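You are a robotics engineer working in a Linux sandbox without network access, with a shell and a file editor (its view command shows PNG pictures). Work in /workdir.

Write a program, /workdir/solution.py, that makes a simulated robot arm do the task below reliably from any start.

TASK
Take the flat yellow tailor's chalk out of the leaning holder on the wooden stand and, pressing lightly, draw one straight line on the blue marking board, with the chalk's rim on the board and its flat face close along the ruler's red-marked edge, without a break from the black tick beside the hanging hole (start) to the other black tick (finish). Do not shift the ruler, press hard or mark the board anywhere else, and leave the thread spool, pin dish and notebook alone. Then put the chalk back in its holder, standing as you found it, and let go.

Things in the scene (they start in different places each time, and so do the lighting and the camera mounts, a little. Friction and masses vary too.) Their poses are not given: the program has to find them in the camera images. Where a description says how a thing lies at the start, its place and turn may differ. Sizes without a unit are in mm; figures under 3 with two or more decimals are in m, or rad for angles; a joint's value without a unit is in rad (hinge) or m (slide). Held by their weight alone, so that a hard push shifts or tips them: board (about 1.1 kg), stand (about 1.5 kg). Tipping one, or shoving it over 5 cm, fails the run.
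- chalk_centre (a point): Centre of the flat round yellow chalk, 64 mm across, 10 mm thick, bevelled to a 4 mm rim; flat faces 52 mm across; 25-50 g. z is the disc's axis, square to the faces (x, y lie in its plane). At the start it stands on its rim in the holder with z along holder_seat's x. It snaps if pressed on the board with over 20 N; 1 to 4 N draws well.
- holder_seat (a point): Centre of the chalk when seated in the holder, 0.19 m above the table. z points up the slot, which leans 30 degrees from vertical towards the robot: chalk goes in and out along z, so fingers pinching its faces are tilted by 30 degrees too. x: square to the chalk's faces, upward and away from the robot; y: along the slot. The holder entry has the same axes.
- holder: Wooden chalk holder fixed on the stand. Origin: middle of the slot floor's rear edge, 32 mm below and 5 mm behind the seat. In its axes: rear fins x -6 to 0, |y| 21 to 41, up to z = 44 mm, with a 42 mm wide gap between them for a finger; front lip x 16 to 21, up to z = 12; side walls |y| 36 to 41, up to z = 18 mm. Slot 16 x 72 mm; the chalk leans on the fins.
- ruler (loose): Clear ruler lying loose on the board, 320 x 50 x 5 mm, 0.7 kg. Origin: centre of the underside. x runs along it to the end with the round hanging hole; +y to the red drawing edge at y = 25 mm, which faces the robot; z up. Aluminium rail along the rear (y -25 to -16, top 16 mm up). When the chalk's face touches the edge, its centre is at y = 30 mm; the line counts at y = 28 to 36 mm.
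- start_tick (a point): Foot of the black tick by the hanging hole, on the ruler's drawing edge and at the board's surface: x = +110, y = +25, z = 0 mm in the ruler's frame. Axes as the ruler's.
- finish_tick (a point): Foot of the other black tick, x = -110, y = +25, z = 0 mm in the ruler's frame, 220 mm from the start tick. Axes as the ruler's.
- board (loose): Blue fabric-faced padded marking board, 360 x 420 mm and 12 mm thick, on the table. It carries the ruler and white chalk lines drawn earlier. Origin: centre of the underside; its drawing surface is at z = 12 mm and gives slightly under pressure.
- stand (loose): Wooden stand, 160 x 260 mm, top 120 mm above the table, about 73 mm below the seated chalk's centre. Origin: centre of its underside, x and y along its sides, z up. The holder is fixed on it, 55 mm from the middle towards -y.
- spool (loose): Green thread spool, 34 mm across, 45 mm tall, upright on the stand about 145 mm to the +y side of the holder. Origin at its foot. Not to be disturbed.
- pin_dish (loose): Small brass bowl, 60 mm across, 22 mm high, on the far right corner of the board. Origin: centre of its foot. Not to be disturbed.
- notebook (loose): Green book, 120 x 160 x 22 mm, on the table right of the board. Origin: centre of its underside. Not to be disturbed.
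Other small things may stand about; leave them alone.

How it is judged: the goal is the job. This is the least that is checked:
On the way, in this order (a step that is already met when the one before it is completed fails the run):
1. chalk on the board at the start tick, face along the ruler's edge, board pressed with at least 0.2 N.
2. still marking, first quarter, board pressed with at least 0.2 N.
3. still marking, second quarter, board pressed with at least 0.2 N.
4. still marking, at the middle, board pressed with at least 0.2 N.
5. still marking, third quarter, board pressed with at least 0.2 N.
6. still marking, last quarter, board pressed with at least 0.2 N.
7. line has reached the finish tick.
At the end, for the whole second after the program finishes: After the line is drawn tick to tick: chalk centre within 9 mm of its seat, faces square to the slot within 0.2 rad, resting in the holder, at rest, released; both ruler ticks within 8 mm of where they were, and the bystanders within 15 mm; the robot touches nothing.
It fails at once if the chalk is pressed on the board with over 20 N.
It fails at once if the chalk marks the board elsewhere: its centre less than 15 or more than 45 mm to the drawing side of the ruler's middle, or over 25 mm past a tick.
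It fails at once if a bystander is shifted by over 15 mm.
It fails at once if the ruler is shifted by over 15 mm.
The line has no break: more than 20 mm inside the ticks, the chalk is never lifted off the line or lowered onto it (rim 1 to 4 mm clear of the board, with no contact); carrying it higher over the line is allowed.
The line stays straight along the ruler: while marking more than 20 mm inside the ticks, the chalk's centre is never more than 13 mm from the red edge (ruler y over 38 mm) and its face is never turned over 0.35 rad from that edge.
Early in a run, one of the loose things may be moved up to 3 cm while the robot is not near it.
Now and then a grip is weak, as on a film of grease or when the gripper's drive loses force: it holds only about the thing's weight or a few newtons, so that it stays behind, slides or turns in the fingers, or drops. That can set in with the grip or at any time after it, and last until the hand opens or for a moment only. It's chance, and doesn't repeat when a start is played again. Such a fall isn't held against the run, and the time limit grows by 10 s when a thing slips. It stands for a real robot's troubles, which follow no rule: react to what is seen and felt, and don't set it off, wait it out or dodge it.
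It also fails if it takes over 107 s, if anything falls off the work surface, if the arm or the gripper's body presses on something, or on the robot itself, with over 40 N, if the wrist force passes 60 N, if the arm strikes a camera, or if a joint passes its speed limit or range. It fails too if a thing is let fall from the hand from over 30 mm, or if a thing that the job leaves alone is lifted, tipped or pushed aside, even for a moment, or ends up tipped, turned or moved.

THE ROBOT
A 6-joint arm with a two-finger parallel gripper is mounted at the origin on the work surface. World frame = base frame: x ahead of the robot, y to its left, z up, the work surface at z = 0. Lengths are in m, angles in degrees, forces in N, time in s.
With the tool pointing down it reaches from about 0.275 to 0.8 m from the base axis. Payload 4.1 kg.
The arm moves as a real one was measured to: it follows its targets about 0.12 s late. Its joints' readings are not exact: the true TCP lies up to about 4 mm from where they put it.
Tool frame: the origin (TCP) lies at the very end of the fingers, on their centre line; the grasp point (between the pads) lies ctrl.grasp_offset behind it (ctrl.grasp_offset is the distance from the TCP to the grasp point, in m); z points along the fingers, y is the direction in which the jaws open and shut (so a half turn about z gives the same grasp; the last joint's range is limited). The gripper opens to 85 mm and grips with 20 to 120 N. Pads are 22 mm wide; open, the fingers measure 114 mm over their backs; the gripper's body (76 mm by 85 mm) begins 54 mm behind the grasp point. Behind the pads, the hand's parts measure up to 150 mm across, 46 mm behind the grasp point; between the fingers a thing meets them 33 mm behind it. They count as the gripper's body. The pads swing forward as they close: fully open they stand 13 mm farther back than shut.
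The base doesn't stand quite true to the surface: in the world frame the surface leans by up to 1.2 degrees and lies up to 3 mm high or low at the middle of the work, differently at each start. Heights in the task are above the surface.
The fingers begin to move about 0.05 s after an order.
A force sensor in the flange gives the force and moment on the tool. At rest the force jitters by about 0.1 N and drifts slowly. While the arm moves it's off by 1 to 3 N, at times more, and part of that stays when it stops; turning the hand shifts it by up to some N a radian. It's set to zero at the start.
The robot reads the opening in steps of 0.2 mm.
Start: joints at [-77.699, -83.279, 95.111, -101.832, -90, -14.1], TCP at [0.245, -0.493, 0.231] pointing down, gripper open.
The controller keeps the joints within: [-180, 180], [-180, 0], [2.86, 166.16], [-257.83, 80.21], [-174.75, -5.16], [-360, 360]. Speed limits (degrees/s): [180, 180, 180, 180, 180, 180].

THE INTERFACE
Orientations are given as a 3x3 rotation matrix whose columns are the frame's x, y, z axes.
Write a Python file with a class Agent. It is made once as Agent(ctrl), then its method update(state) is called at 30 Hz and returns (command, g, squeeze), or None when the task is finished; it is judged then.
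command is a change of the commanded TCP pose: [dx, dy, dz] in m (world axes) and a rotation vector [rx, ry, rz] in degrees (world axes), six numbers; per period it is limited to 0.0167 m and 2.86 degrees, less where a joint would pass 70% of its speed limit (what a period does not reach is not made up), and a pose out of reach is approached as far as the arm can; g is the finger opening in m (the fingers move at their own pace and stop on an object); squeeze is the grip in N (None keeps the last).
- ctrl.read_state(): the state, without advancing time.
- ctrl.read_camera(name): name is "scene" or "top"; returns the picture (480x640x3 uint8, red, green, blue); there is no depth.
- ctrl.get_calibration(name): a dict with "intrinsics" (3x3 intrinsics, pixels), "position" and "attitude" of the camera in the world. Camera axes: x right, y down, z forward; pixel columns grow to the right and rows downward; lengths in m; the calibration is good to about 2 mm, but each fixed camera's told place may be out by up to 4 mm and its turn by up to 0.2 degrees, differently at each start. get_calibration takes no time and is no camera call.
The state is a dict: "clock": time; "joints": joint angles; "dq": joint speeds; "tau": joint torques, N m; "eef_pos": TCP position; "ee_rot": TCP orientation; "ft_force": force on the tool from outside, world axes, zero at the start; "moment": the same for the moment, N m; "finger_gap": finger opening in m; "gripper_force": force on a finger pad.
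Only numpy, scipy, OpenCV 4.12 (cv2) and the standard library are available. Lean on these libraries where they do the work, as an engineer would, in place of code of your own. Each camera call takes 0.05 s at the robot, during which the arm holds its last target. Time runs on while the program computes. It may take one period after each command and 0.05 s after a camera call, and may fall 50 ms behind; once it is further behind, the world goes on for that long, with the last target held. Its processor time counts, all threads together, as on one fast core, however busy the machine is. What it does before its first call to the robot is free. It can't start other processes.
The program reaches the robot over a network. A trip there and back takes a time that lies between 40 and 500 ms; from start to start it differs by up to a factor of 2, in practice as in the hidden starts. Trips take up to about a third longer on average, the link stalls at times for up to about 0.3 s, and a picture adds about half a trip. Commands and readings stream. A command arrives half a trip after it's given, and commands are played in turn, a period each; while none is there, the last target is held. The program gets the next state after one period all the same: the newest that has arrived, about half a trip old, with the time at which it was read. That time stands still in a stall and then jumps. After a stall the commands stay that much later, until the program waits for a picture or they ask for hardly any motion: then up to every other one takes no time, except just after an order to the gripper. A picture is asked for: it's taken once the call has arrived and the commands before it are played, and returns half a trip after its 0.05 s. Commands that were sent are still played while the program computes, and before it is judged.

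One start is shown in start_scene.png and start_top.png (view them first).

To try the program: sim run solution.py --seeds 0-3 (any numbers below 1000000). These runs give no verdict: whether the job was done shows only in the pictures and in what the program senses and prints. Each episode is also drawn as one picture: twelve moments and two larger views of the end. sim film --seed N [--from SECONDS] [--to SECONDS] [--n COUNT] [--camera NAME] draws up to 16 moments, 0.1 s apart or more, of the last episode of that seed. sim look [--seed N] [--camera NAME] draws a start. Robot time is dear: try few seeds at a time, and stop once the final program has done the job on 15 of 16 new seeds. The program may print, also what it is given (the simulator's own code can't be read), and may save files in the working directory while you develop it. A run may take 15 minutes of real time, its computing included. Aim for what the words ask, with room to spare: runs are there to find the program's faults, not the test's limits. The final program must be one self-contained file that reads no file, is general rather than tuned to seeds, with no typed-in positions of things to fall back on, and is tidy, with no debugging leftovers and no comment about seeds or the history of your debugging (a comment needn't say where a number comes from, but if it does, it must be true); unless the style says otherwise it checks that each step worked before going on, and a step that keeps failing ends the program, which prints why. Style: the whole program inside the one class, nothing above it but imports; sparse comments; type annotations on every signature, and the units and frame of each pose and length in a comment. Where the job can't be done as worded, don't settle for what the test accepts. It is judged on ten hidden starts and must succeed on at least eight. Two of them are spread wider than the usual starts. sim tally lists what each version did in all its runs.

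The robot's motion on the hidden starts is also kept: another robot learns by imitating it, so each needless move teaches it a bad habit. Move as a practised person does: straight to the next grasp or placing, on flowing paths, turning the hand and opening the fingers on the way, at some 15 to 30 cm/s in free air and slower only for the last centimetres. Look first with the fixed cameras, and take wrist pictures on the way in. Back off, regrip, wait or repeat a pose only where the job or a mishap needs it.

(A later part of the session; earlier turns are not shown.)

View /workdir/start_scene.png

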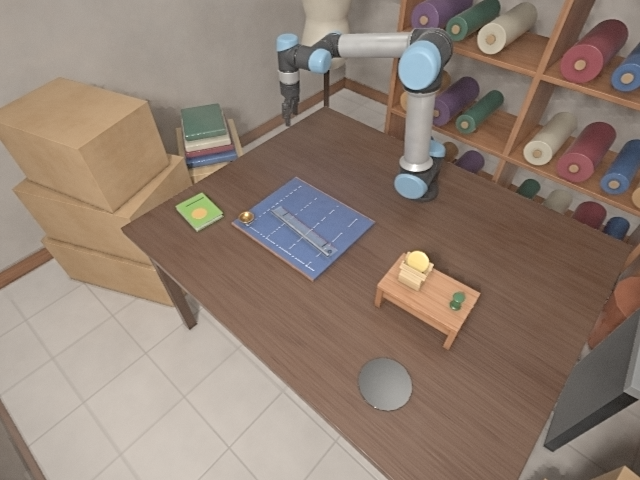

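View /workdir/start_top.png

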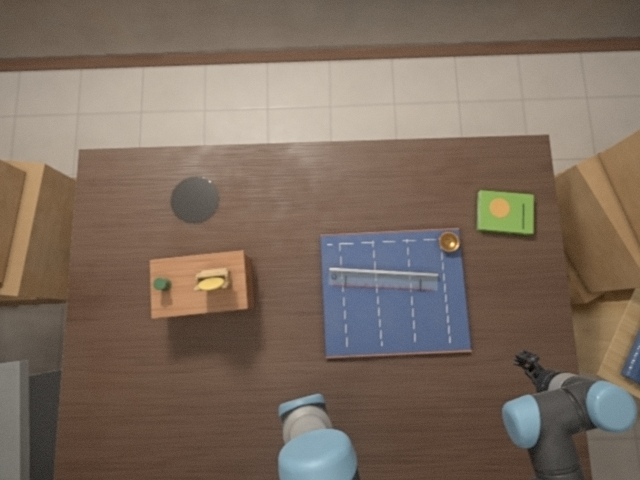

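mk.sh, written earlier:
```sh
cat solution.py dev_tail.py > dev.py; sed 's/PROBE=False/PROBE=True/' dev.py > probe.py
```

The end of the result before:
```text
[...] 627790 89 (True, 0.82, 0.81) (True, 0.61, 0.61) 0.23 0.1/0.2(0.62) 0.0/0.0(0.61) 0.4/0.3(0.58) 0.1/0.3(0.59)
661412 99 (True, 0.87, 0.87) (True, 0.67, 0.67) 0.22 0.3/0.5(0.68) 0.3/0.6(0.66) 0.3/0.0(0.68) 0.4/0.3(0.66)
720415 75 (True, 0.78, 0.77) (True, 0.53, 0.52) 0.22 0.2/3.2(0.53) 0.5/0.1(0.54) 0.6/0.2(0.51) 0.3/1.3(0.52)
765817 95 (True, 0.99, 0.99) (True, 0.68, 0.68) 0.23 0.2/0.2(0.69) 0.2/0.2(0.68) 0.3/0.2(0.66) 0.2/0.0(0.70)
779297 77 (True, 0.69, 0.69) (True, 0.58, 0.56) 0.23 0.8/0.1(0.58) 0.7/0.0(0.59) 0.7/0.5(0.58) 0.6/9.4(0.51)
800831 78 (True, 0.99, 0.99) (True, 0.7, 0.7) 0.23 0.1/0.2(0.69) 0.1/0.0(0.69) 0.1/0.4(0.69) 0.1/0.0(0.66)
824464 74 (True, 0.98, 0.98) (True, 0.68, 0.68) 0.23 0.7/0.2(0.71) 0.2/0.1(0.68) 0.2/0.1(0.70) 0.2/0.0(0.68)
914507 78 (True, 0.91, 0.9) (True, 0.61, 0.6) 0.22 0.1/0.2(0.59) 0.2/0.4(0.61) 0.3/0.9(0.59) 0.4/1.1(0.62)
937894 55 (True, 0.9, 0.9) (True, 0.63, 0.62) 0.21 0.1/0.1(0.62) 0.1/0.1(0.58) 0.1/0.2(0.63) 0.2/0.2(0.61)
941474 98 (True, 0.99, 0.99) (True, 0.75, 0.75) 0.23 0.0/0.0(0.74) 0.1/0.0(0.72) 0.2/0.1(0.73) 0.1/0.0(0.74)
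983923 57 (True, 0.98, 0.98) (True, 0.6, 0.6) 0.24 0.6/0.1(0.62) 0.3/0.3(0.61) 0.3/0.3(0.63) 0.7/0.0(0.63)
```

```bash
cd /workdir && cat -n solution.py | sed -n 1,430p
```

```bash
cd /workdir && cat -n solution.py | sed -n 430,900p
```

```bash
cd /workdir && cat t17.py; cat mk.sh; cat dev_tail.py; ls
```

```text
     1	import itertools
     2	from collections import deque
     3	from collections.abc import Callable, Generator, Sequence
     4	from typing import Any
     5	
     6	import cv2
     7	import numpy as np
     8	from scipy.interpolate import BPoly
     9	from scipy.optimize import least_squares
    10	from scipy.spatial.transform import Rotation
    11	
    12	
    13	class Agent:
    14	    """Takes the chalk from its holder, rules a line with it and puts it back.
    15	
    16	    Lengths are in m, angles in rad and forces in N, in the world frame unless a comment says otherwise.
    17	    A planar pose is (x, y, yaw) in the world frame. A rotation is a 3x3 matrix of axes in the world frame.
    18	    """
    19	
    20	    Camera = tuple[np.ndarray, np.ndarray, np.ndarray]  # intrinsics (px), position (m, world), attitude
    21	    Images = dict[str, np.ndarray]
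    22	    Leg = tuple[np.ndarray, np.ndarray, float]  # TCP position (m, world), TCP rotation, speed (m/s)
    23	    Score = Callable[[np.ndarray], np.ndarray]  # one value for each row of trials
    24	    Steps = Generator[None, None, Any]  # yields once per control period
    25	
    26	    class Failure(Exception):
    27	        """The job can't go on."""
    28	
    29	    class Mishap(Exception):
    30	        """A step went wrong; the job can go on once the chalk is found again."""
    31	
    32	    DT = 1 / 30  # s
    33	    CAMERAS = ("top", "scene")
    34	    UP = np.array([0.0, 0.0, 1.0])
    35	    NEUTRAL = Rotation.from_matrix([[0, -1, 0], [-1, 0, 0], [0, 0, -1]])  # hand down, its last joint near mid-range
    36	    TRIES = 4
    37	
    38	    RADIUS, THICKNESS = 0.032, 0.010  # m, chalk
    39	    PROFILE = ((0.0, 0.005), (0.026, 0.005), (0.032, 0.002),
    40	               (0.032, -0.002), (0.026, -0.005), (0.0, -0.005))  # m, chalk frame: radius, z
    41	    LEAN = np.radians(30)  # slot from vertical
    42	    SEAT = np.array([-0.0117, -0.055, 0.193])  # m, stand frame
    43	    STAND_TOP = np.array([0.08, 0.13, 0.12])  # m, stand frame, a corner of the top
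    44	    BOARD_Z, RULER_Z = 0.012, 0.017  # m above the table, upper faces
    45	    TICK_X, HOLE_X, RED_Y = 0.110, 0.145, 0.024  # m, ruler frame
    46	    LINE_X, LINE_Y = 0.112, 0.0317  # m, ruler frame, the chalk's centre at the start of the line
    47	    TOE_IN = 0.004  # rad towards the ruler; without it the line was measured to drift outwards
    48	
    49	    FREE_SPEED, NEAR_SPEED, DRAW_SPEED = 0.28, 0.10, 0.05  # m/s
    50	    TURN_SPEED = 0.9  # rad/s
    51	    OPEN, WIDE = 0.036, 0.080  # m between the pads, around the chalk's faces and around its rim
    52	    SQUEEZE = 60.0  # N
    53	    BITE = 0.007  # m along tool z, fingertips past the chalk's centre
    54	    PLAY = 0.0025  # m along holder x, held chalk clear of the fins
    55	    CLEAR = 0.065  # m along holder z, where the hand stops to look
    56	    HOVER = 0.028  # m along world z, rim above the board where the hand stops to look
    57	    PULL = np.radians(30)  # the hand leans towards the finish, so both cameras see the chalk
    58	    SCOOP = np.radians(40)  # the hand's lean when it takes a fallen chalk by the rim
    59	    PRESS = 2.5  # N on the board
    60	    LEVER = 0.28  # m along tool z, from the moment's reference point to the chalk
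    61	    BOARD_GIVE, ARM_GIVE = 0.00009, 0.00006  # m/N along world z
    62	
    63	    def __init__(self, ctrl: Any) -> None:
    64	        self.ctrl = ctrl
    65	        calibrations = {name: ctrl.get_calibration(name) for name in self.CAMERAS}
    66	        self.told = {n: (c["intrinsics"], c["position"], c["attitude"]) for n, c in calibrations.items()}
    67	        self.cams = dict(self.told)
    68	        self.state = ctrl.read_state()
    69	        self.wrenches: deque[np.ndarray] = deque(maxlen=8)
    70	        self.stale = 0  # periods without a new reading
    71	        self.lag = 0.0  # s from a command to the reading that shows it
    72	        self.pos, self.rot = self.state["eef_pos"].copy(), self.state["ee_rot"].copy()  # commanded TCP, m, world
    73	        self.home = self.sent = self.pos, self.rot
    74	        self.step = np.zeros(3)  # m, world, the last commanded move
    75	        self.gap = 0.085  # m, commanded opening
    76	        self.held = 0.0  # m, width of what the fingers hold
    77	        self.weakened = False  # the grip has given way since the fingers last shut
    78	        self.drawn = False
    79	        self.table = np.zeros(3)  # surface height (m) at the middle of the work, slopes along world x and y
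    80	        self.middle = np.zeros(2)  # m, world xy
    81	        self.stand, self.ruler = np.zeros(3), np.zeros(3)  # planar poses, as the cameras see them
    82	        self.slot_bias = 0.0  # m along holder x, seat as felt less seat as seen
    83	        self.images: dict[str, np.ndarray] = {}
    84	        self.bare_board, self.bare_holder = self.images, self.images  # pictures with the hand elsewhere
    85	        self.job = self._job()
    86	
    87	    def update(self, state: dict[str, Any]) -> tuple[np.ndarray, float, float] | None:
    88	        self.stale = self.stale + 1 if state["clock"] <= self.state["clock"] else 0
    89	        self._sense(state)
    90	        self.weakened |= bool(self.held) and not self._is_firm()
    91	        try:
    92	            if state["finger_gap"] < self.held - 0.006:
    93	                self.held = 0.0
    94	                self.job.throw(self.Mishap("the chalk slipped out of the fingers"))
    95	            else:
    96	                next(self.job)
    97	        except StopIteration:
    98	            return None
    99	        except self.Failure as reason:
   100	            print(f"Stopped: {reason}.")
   101	            return None
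   102	        self.step = self.pos - self.sent[0]
   103	        turn = Rotation.from_matrix(self.rot @ self.sent[1].T).as_rotvec(degrees=True)
   104	        self.sent = self.pos, self.rot
   105	        return np.r_[self.step, turn], self.gap, self.SQUEEZE
   106	
   107	    # The job
   108	
   109	    def _job(self) -> Steps:
   110	        clock = self.state["clock"]
   111	        self._look()
   112	        self.lag = (self.state["clock"] - clock) / 3 + 0.22  # two pictures take about three round trips
   113	        self._survey()
   114	        self.bare_board = self.bare_holder = self.images
   115	        for attempt in range(self.TRIES):
   116	            try:
   117	                if attempt:
   118	                    yield from self._recover()
   119	                if not self.drawn:
   120	                    yield from self._pick()
   121	                    yield from self._carry_to_board()
   122	                    yield from self._draw()
   123	                    yield from self._put_back()
   124	                print("Done: the line is drawn and the chalk is back in its holder.")
   125	                return
   126	            except self.Mishap as mishap:
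   127	                print(f"Mishap: {mishap}.")
   128	        raise self.Failure(f"{self.TRIES} tries went wrong")
   129	
   130	    def _pick(self) -> Steps:
   131	        self.gap = self.OPEN
   132	        grasp, rot = self._grasp_pose()
   133	        up = -rot[:, 2]
   134	        above = grasp + self.CLEAR * up
   135	        distance = np.linalg.norm(above - self.pos)
   136	        if distance > 0.005:
   137	            halfway = (self.pos + above) / 2
   138	            if distance > 0.3:  # bow the path away from the base
   139	                halfway[:2] *= max(1.0, 0.5 / np.linalg.norm(halfway[:2]))
   140	            halfway[2] = max(halfway[2], above[2])
   141	            arc = [self.pos, halfway, above + min(distance / 4, self.CLEAR) * up, above]
   142	            yield from self._move(self._curve(arc, rot))
   143	            yield from self._stop_and_look()
   144	            self._follow_stand()
   145	            self._follow_ruler()
   146	            self.bare_board = self.images
   147	            if not self._is_seated():
   148	                raise self.Mishap("the chalk is not seated in its holder")
   149	        grasp, rot = self._grasp_pose()
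   150	        yield from self._move(self._line_up(grasp, rot, -rot[:, 2]) + [(grasp, rot, self.NEAR_SPEED)], 11)
   151	        yield from self._pinch()
   152	        self.slot_bias = (self.pos - self._seat()[0]) @ -rot[:, 1] - self.PLAY
   153	
   154	    def _pinch(self) -> Steps:
   155	        """Closes on the chalk's faces; the first touch tells where they are, and the hand centres on them."""
   156	        across, start = -self.rot[:, 1], self.pos
   157	        rest, shift, play, touched = None, 0.0, 0.0, 0  # shift, play: m along holder x
   158	        for _ in range(round((1.6 + self.lag) / self.DT)):
   159	            gap, pad = self.state["finger_gap"], self.state["gripper_force"]
   160	            self.gap = max(self.gap - 0.024 * self.DT, 0.0)
   161	            if rest is None and gap < self.OPEN - 0.002:
   162	                rest = self._wrench(2)
   163	            if rest is not None and not self.stale and (touched or pad > 0.05):
   164	                touched += 1
   165	                if touched == 1:
   166	                    play = (gap - self.THICKNESS) / 2
   167	                elif touched <= 4 and self._side_force(rest) @ across > 0.7:
   168	                    shift = self.PLAY + play
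   169	                elif touched == 2:
   170	                    shift = self.PLAY - play
   171	            lacking = shift - (self.pos - start) @ across
   172	            self.pos = self.pos + across * np.clip(lacking, -0.001, 0.001)
   173	            yield
   174	            if (self._is_firm() and abs(lacking) < 0.001) or gap < 0.004:
   175	                break
   176	        if abs(self.state["finger_gap"] - self.THICKNESS) > 0.002:
   177	            raise self.Mishap("the fingers did not close on the chalk's faces")
   178	        self.gap, self.held, self.weakened = 0.0, self.THICKNESS, False
   179	
   180	    def _regrip(self, shift: np.ndarray | float = 0.0) -> Steps:
   181	        """Opens and shuts the fingers while holder or board carries the chalk; the hand moves by shift (m, world)."""
   182	        print("The grip gave way: gripping again.")
   183	        goal = self.pos + shift
   184	        for room in (0.006, 0.012, 0.02):  # m
   185	            self.gap = self.THICKNESS + room
   186	            yield from self._move([(goal, self.rot, self.NEAR_SPEED)], 4 + round(400 * room))
   187	            self.gap = 0.0
   188	            yield from self._wait(self.lag + 0.25)
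   189	            if self._is_firm():
   190	                self.weakened = False
   191	                return
   192	        raise self.Failure("the grip stays weak")
   193	
   194	    def _carry_to_board(self) -> Steps:
   195	        start, axes = self._line()
   196	        rot, grasp = self._draw_rotation(axes), (self.pos, self.rot, self.NEAR_SPEED)
   197	        up = -self.rot[:, 2]
   198	        out, hover = self.pos + 0.05 * up, start + self.HOVER * self.UP + self.BITE * rot[:, 2]
   199	        legs = [(out, self.rot, 0.12)] + self._curve([out, out + 0.05 * up, np.r_[hover[:2], out[2]], hover], rot)
   200	        for _attempt in range(self.TRIES):
   201	            if not self._is_firm():
   202	                yield from self._regrip()
   203	            for _ in self._move(legs):
   204	                yield
   205	                if not self._is_firm() and np.linalg.norm(self.pos - grasp[0]) < 0.018:  # still in the slot
   206	                    yield from self._brake(4)
   207	                    yield from self._move([grasp], 7)
   208	                    yield from self._wait(self.lag)
   209	                    break
   210	            else:
   211	                return
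   212	        raise self.Failure("the grip gives way each time the chalk is lifted")
   213	
   214	    def _land(self) -> Steps:
   215	        """Sets the chalk on the board at the start tick; returns the wrench that was felt in free air."""
   216	        hover = self.pos, self.rot, self.NEAR_SPEED
   217	        for attempt in range(self.TRIES):
   218	            yield from self._stop_and_look()
   219	            if not attempt:
   220	                self.bare_holder = self.images
   221	                self._follow_ruler()
   222	            start, axes = self._line()
   223	            chalk, rot = self._chalk_over_board(), self._draw_rotation(axes)
   224	            landing = self.pos + start - chalk
   225	            slid = self.rot @ ((chalk - self._in_hand()) @ self.rot * [1, 0, 1])  # m, world
   226	            if np.linalg.norm(slid) > 0.013 or chalk[2] - start[2] < 0.01:  # take it afresh off the board
   227	                lowered = self.pos - max(chalk[2] - start[2] - 0.008, 0.0) * self.UP
   228	                yield from self._move([(lowered, self.rot, 0.03)], 7)
   229	                yield from self._regrip(slid)
   230	                yield from self._move([hover], 9)
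   231	                continue
   232	            if np.linalg.norm((landing - self.pos)[:2]) > 0.012:
   233	                hover = landing + self.HOVER * self.UP, rot, self.NEAR_SPEED
   234	                yield from self._move([hover], 9)
   235	                yield from self._wait(self.lag)
   236	            # A chalk that may have slid is placed less surely, so the slow approach starts this much higher (m).
   237	            doubt = 0.005 if self.weakened else max(np.linalg.norm(slid) - 0.007, 0.0)
   238	            rest = yield from self._touch_board(landing, axes, 0.0035 + doubt)
   239	            if self._is_firm() or self.pos[2] - landing[2] < 0.004:
   240	                return rest
   241	        raise self.Failure("the chalk keeps sliding in the fingers")
   242	
   243	    def _touch_board(self, landing: np.ndarray, axes: np.ndarray, margin: float) -> Steps:
   244	        """Feels for the board, slowly from margin (m) above landing (TCP, m, world); returns the free wrench."""
   245	        rest, firm, rot = self._wrench(1), self._is_firm(), self._draw_rotation(axes)
   246	
   247	        def meets_ruler() -> bool:
   248	            return bool(self._side_force(rest) @ axes[:, 1] > max(0.3, 0.5 * self._pressure(rest, axes, 0.0)))
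   249	
   250	        def stopped() -> bool:
   251	            pressure, height = self._pressure(rest, axes, 0.0), self.pos[2] - landing[2]
   252	            if pressure < 0.25 and self._side_force(rest) @ axes[:, 1] < 0.12:
   253	                rest[:] += 0.08 * (self._wrench(1) - rest)
   254	            if not self._is_firm() and (firm or height < 0.0):
   255	                return True
   256	            return (pressure > 0.6 and height < 0.018) or (meets_ruler() and height < 0.01)
   257	
   258	        for _ in range(self.TRIES):
   259	            if not (yield from self._feel(landing, rot, self.UP, margin, 0.012, 0.0007, stopped)):
   260	                raise self.Mishap("the chalk did not press on the board")
   261	            if not (meets_ruler() and self._is_firm()):
   262	                return rest
   263	            landing = landing + 0.0018 * axes[:, 1]
   264	            yield from self._move([(np.r_[landing[:2], self.state["eef_pos"][2]], rot, 0.02)], 5)
   265	            yield from self._wait(self.lag)
   266	        raise self.Mishap("the chalk keeps meeting the ruler")
   267	
   268	    def _draw(self) -> Steps:
   269	        rest = yield from self._land()
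   270	        start, axes = self._line()
   271	        finish, holds = (self.pos - 2 * self.LINE_X * axes[:, 0])[:2], True
   272	        for _ in range(self.TRIES):
   273	            if not (holds and self._is_firm()):
   274	                yield from self._regrip()
   275	                yield from self._stop_and_look()
   276	                left = (self._chalk_over_board() - start) @ axes[:, 0] + 2 * self.LINE_X  # m along ruler x
   277	                finish = (self.pos - max(left, 0.001) * axes[:, 0])[:2]
   278	            holds = yield from self._stroke(finish, axes, rest)
   279	            if holds:
   280	                self.drawn = True
   281	                return
   282	        raise self.Failure("the chalk keeps slipping on the line")
   283	
   284	    def _stroke(self, finish: np.ndarray, axes: np.ndarray, rest: np.ndarray) -> Steps:
   285	        """Draws until the TCP is over finish (m, world xy); returns False, standing still, if the grip gives way.
   286	
   287	        A Kalman filter learns the surface's height and slope from the pressure.
   288	        """
   289	        ahead = -np.array([np.cos(self.ruler[2] + self.TOE_IN), np.sin(self.ruler[2] + self.TOE_IN), 0.0])
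   290	        away = np.cross(ahead, self.UP)
   291	        origin = self.pos * [1, 1, 0]
   292	        length = (finish - origin[:2]) @ ahead[:2]
   293	        surface = np.array([self.state["eef_pos"][2], -axes[2, 0]])  # TCP's world z at bare contact (m), its slope
   294	        spread = np.diag([0.0003, 0.008]) ** 2
   295	        sent = seen = speed = side = 0.0  # m along the line, m/s, m away from the ruler
   296	        slack = 0.0  # s with too little pressure
   297	        while True:
   298	            if not self.stale:
   299	                moved = (self.state["eef_pos"] - origin) @ ahead - seen
   300	                seen += moved
   301	                press = self._pressure(rest, axes, np.clip(seen / 0.001, 0.0, 1.0))
   302	                slack = slack + self.DT if press < 0.6 * self.PRESS else 0.0
   303	                advance = np.array([[1.0, moved], [0.0, 1.0]])
   304	                surface = advance @ surface
   305	                spread = advance @ spread @ advance.T + np.diag([0.000012**2, 0.01**2 * abs(moved)])
   306	                gain = spread[0] / (spread[0, 0] + 0.0001**2)
   307	                surface += gain * (self.state["eef_pos"][2] + press * self.BOARD_GIVE - surface[0])
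   308	                surface[1] = np.clip(surface[1], -0.03, 0.03)
   309	                spread -= np.outer(gain, spread[0])
   310	                if seen > 0.003 and self._side_force(rest) @ away > 0.5:  # give way to the ruler
   311	                    side = min(max(side, (self.state["eef_pos"] - origin) @ away + 0.0008), 0.004)
   312	            holds = self._is_firm() and slack < 1.0 + self.lag
   313	            if (seen > length - 0.001) if holds else (speed == 0.0):
   314	                return holds
   315	            limit = min(self.DRAW_SPEED, 0.015 + 1.4 * max(seen, 0.0), np.sqrt(0.2 * max(length - sent, 0.0)))
   316	            speed = min(speed + 0.05 * self.DT, limit) if holds else max(speed - 0.4 * self.DT, 0.0)
   317	            sent = min(sent + speed * self.DT, length)
   318	            height = surface[0] + surface[1] * (sent - seen) - self.PRESS * (self.BOARD_GIVE + self.ARM_GIVE)
   319	            self.pos = origin + sent * ahead + side * away + height * self.UP
   320	            yield
   321	
   322	    def _put_back(self) -> Steps:
   323	        seated, rot = self._grasp_pose(0.0)
   324	        up, across = -rot[:, 2], -rot[:, 1]
   325	        above, lifted = seated + self.CLEAR * up, self.pos + 0.02 * self.UP
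   326	        arc = [lifted, np.r_[lifted[:2], above[2]], above + 0.07 * up, above]
   327	        yield from self._move([(lifted, self.rot, 0.12)] + self._curve(arc, rot))
   328	        yield from self._stop_and_look()
   329	        expected = self._seat()[0] + self.CLEAR * up + self.PLAY * across
   330	        centre = self._see_held_chalk(("scene",), self.bare_holder, expected)
   331	        self._follow_stand()
   332	        seated, rot = self._grasp_pose(0.0)
   333	        margin = 0.02 if centre is None else 0.006 if self.weakened else 0.002  # m along holder z
   334	        if centre is not None and np.linalg.norm(slip := centre - expected) > 0.005:
   335	            aside = slip - (slip @ up) * up  # finger and chalk share the sideways misfit
   336	            seated, margin = seated - slip + 0.4 * aside, 0.005 + np.linalg.norm(aside)
   337	        yield from self._set_down(seated, rot, up, margin, self.OPEN)
   338	
   339	    def _set_down(self, seated: np.ndarray, rot: np.ndarray, up: np.ndarray, margin: float, gap: float) -> Steps:
   340	        """Slides the chalk down the slot, lets go and checks it; seated is the expected TCP position (m, world)."""
   341	        if legs := self._line_up(seated, rot, up):
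   342	            yield from self._move(legs, 9)
   343	        rest = self._wrench(1)
   344	
   345	        def stopped() -> bool:
   346	            pushed = (self._wrench(2) - rest)[:3] @ up > 3.0 or np.linalg.norm(self._side_force(rest)) > 2.0
   347	            return pushed and (self.pos - seated) @ up < 0.04
   348	
   349	        yield from self._feel(seated, rot, up, margin, 0.0, 0.002, stopped)
   350	        self.gap, self.held = gap, 0.0
   351	        yield from self._wait(0.2)
   352	        yield from self._move([(self.pos - self.CLEAR * rot[:, 2], rot, 0.16)])
   353	        yield from self._stop_and_look()
   354	        if not self._is_seated():
   355	            raise self.Mishap("the chalk is not seated in its holder")
   356	
   357	    # After a mishap
   358	
   359	    def _recover(self) -> Steps:
   360	        """Frees the hand, finds the chalk and, if it fell, stands it in its holder again."""
   361	        if self.held:
   362	            yield from self._put_back()
   363	            return
   364	        self.gap = self.WIDE if self.gap > self.OPEN else self.OPEN
   365	        yield from self._brake(8)
   366	        seat = self._seat()[0]
   367	        if np.linalg.norm(self.pos - seat) < 0.05 or self.pos[2] < 0.1:
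   368	            yield from self._move([(self.pos - self.CLEAR * self.rot[:, 2], self.rot, 0.15)])
   369	        yield from self._stop_and_look()
   370	        self._follow_stand()
   371	        if self._is_seated():
   372	            return
   373	        spot = self._find_fallen()
   374	        if spot is None:
   375	            high = np.r_[self.pos[:2], self.home[0][2] + 0.1]
   376	            yield from self._move(self._curve([self.pos, high, self.home[0]], self.home[1]))
   377	            yield from self._stop_and_look()
   378	            if self._is_seated():
   379	                return
   380	            spot = self._find_fallen()
   381	        if spot is None:
   382	            raise self.Failure("the fallen chalk is not seen")
   383	        yield from self._scoop(spot)
   384	
   385	    def _scoop(self, spot: np.ndarray) -> Steps:
   386	        """Takes the chalk that lies flat on spot (m, world) by its rim and stands it in the holder."""
   387	        seat, axes = self._seat()
   388	        lying = Rotation.from_euler("y", np.pi - self.SCOOP).as_matrix()  # the hand in the chalk's axes
   389	        tip = 0.011 * np.array([np.cos(self.SCOOP), 0, np.sin(self.SCOOP)])  # m, chalk axes, pads' low corner to TCP
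   390	        swing = np.array([0.006, 0.0105])  # m along tool z, pads behind the TCP on the rim and when wide open
   391	        frame = self._clearest_frame(spot, lying, tip)
   392	        if np.linalg.norm(self._turn(frame @ lying * [-1, -1, 1])) < np.linalg.norm(self._turn(frame @ lying)):
   393	            lying = lying * [-1, -1, 1]
   394	        rot = frame @ lying
   395	        down = spot + frame @ tip + swing[1] * rot[:, 2]
   396	        self.gap = self.WIDE
   397	        above = down + 0.035 * self.UP
   398	        cruise = max(self.pos[2], seat[2] + 0.08)
   399	        arc = [self.pos, np.r_[self.pos[:2], cruise], np.r_[above[:2], cruise], above]
   400	        yield from self._move(self._curve(arc, rot))
   401	        yield from self._wait(self.lag)
   402	        rest = self._wrench(3)
   403	
   404	        def touches() -> bool:
   405	            pushed = np.linalg.norm(self._side_force(rest)) > 1.0 or self.state["gripper_force"] > 0.5
   406	            return pushed and self.pos[2] < down[2] + 0.025
   407	
   408	        if not (yield from self._feel(down, rot, self.UP, 0.006, 0.016, 0.0018, touches)):
   409	            raise self.Mishap("the fingers found no surface beside the chalk")
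   410	        closing = self.state["eef_pos"] - (swing[1] - swing[0]) * rot[:, 2] + 0.001 * self.UP
   411	        yield from self._move([(closing, rot, 0.05)], 5)
   412	        for gap in np.linspace(self.WIDE, 0.045, 22):
   413	            self.gap = gap
   414	            yield
   415	        yield from self._wait(self.lag + 0.1)
   416	        if abs(self.state["finger_gap"] - 2 * self.RADIUS) > 0.009:
   417	            raise self.Mishap("the fingers missed the chalk's rim")
   418	        self.held = self.state["finger_gap"]
   419	        standing = np.c_[-axes[:, 2], axes[:, 1], axes[:, 0]]  # the chalk's axes in the slot
   420	        rot = standing @ lying
   421	        corner = np.array([self.slot_bias - 0.0005, 0, 0.006])  # m, holder axes, seat to the pads' low corner
   422	        seated = seat + axes @ corner + standing @ tip + swing[0] * rot[:, 2]
   423	        above = seated + (self.CLEAR - corner[2]) * axes[:, 2]
   424	        lifted = self.pos + 0.03 * self.UP
   425	        arc = [lifted, np.r_[lifted[:2], above[2] + 0.08], above + 0.08 * axes[:, 2], above]
   426	        yield from self._move([(lifted, self.rot, 0.1)] + self._curve(arc, rot))
   427	        yield from self._wait(self.lag)
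   428	        yield from self._set_down(seated, rot, axes[:, 2], 0.006, self.WIDE)
   429	
   430	    def _clearest_frame(self, spot: np.ndarray, lying: np.ndarray, tip: np.ndarray) -> np.ndarray:
```

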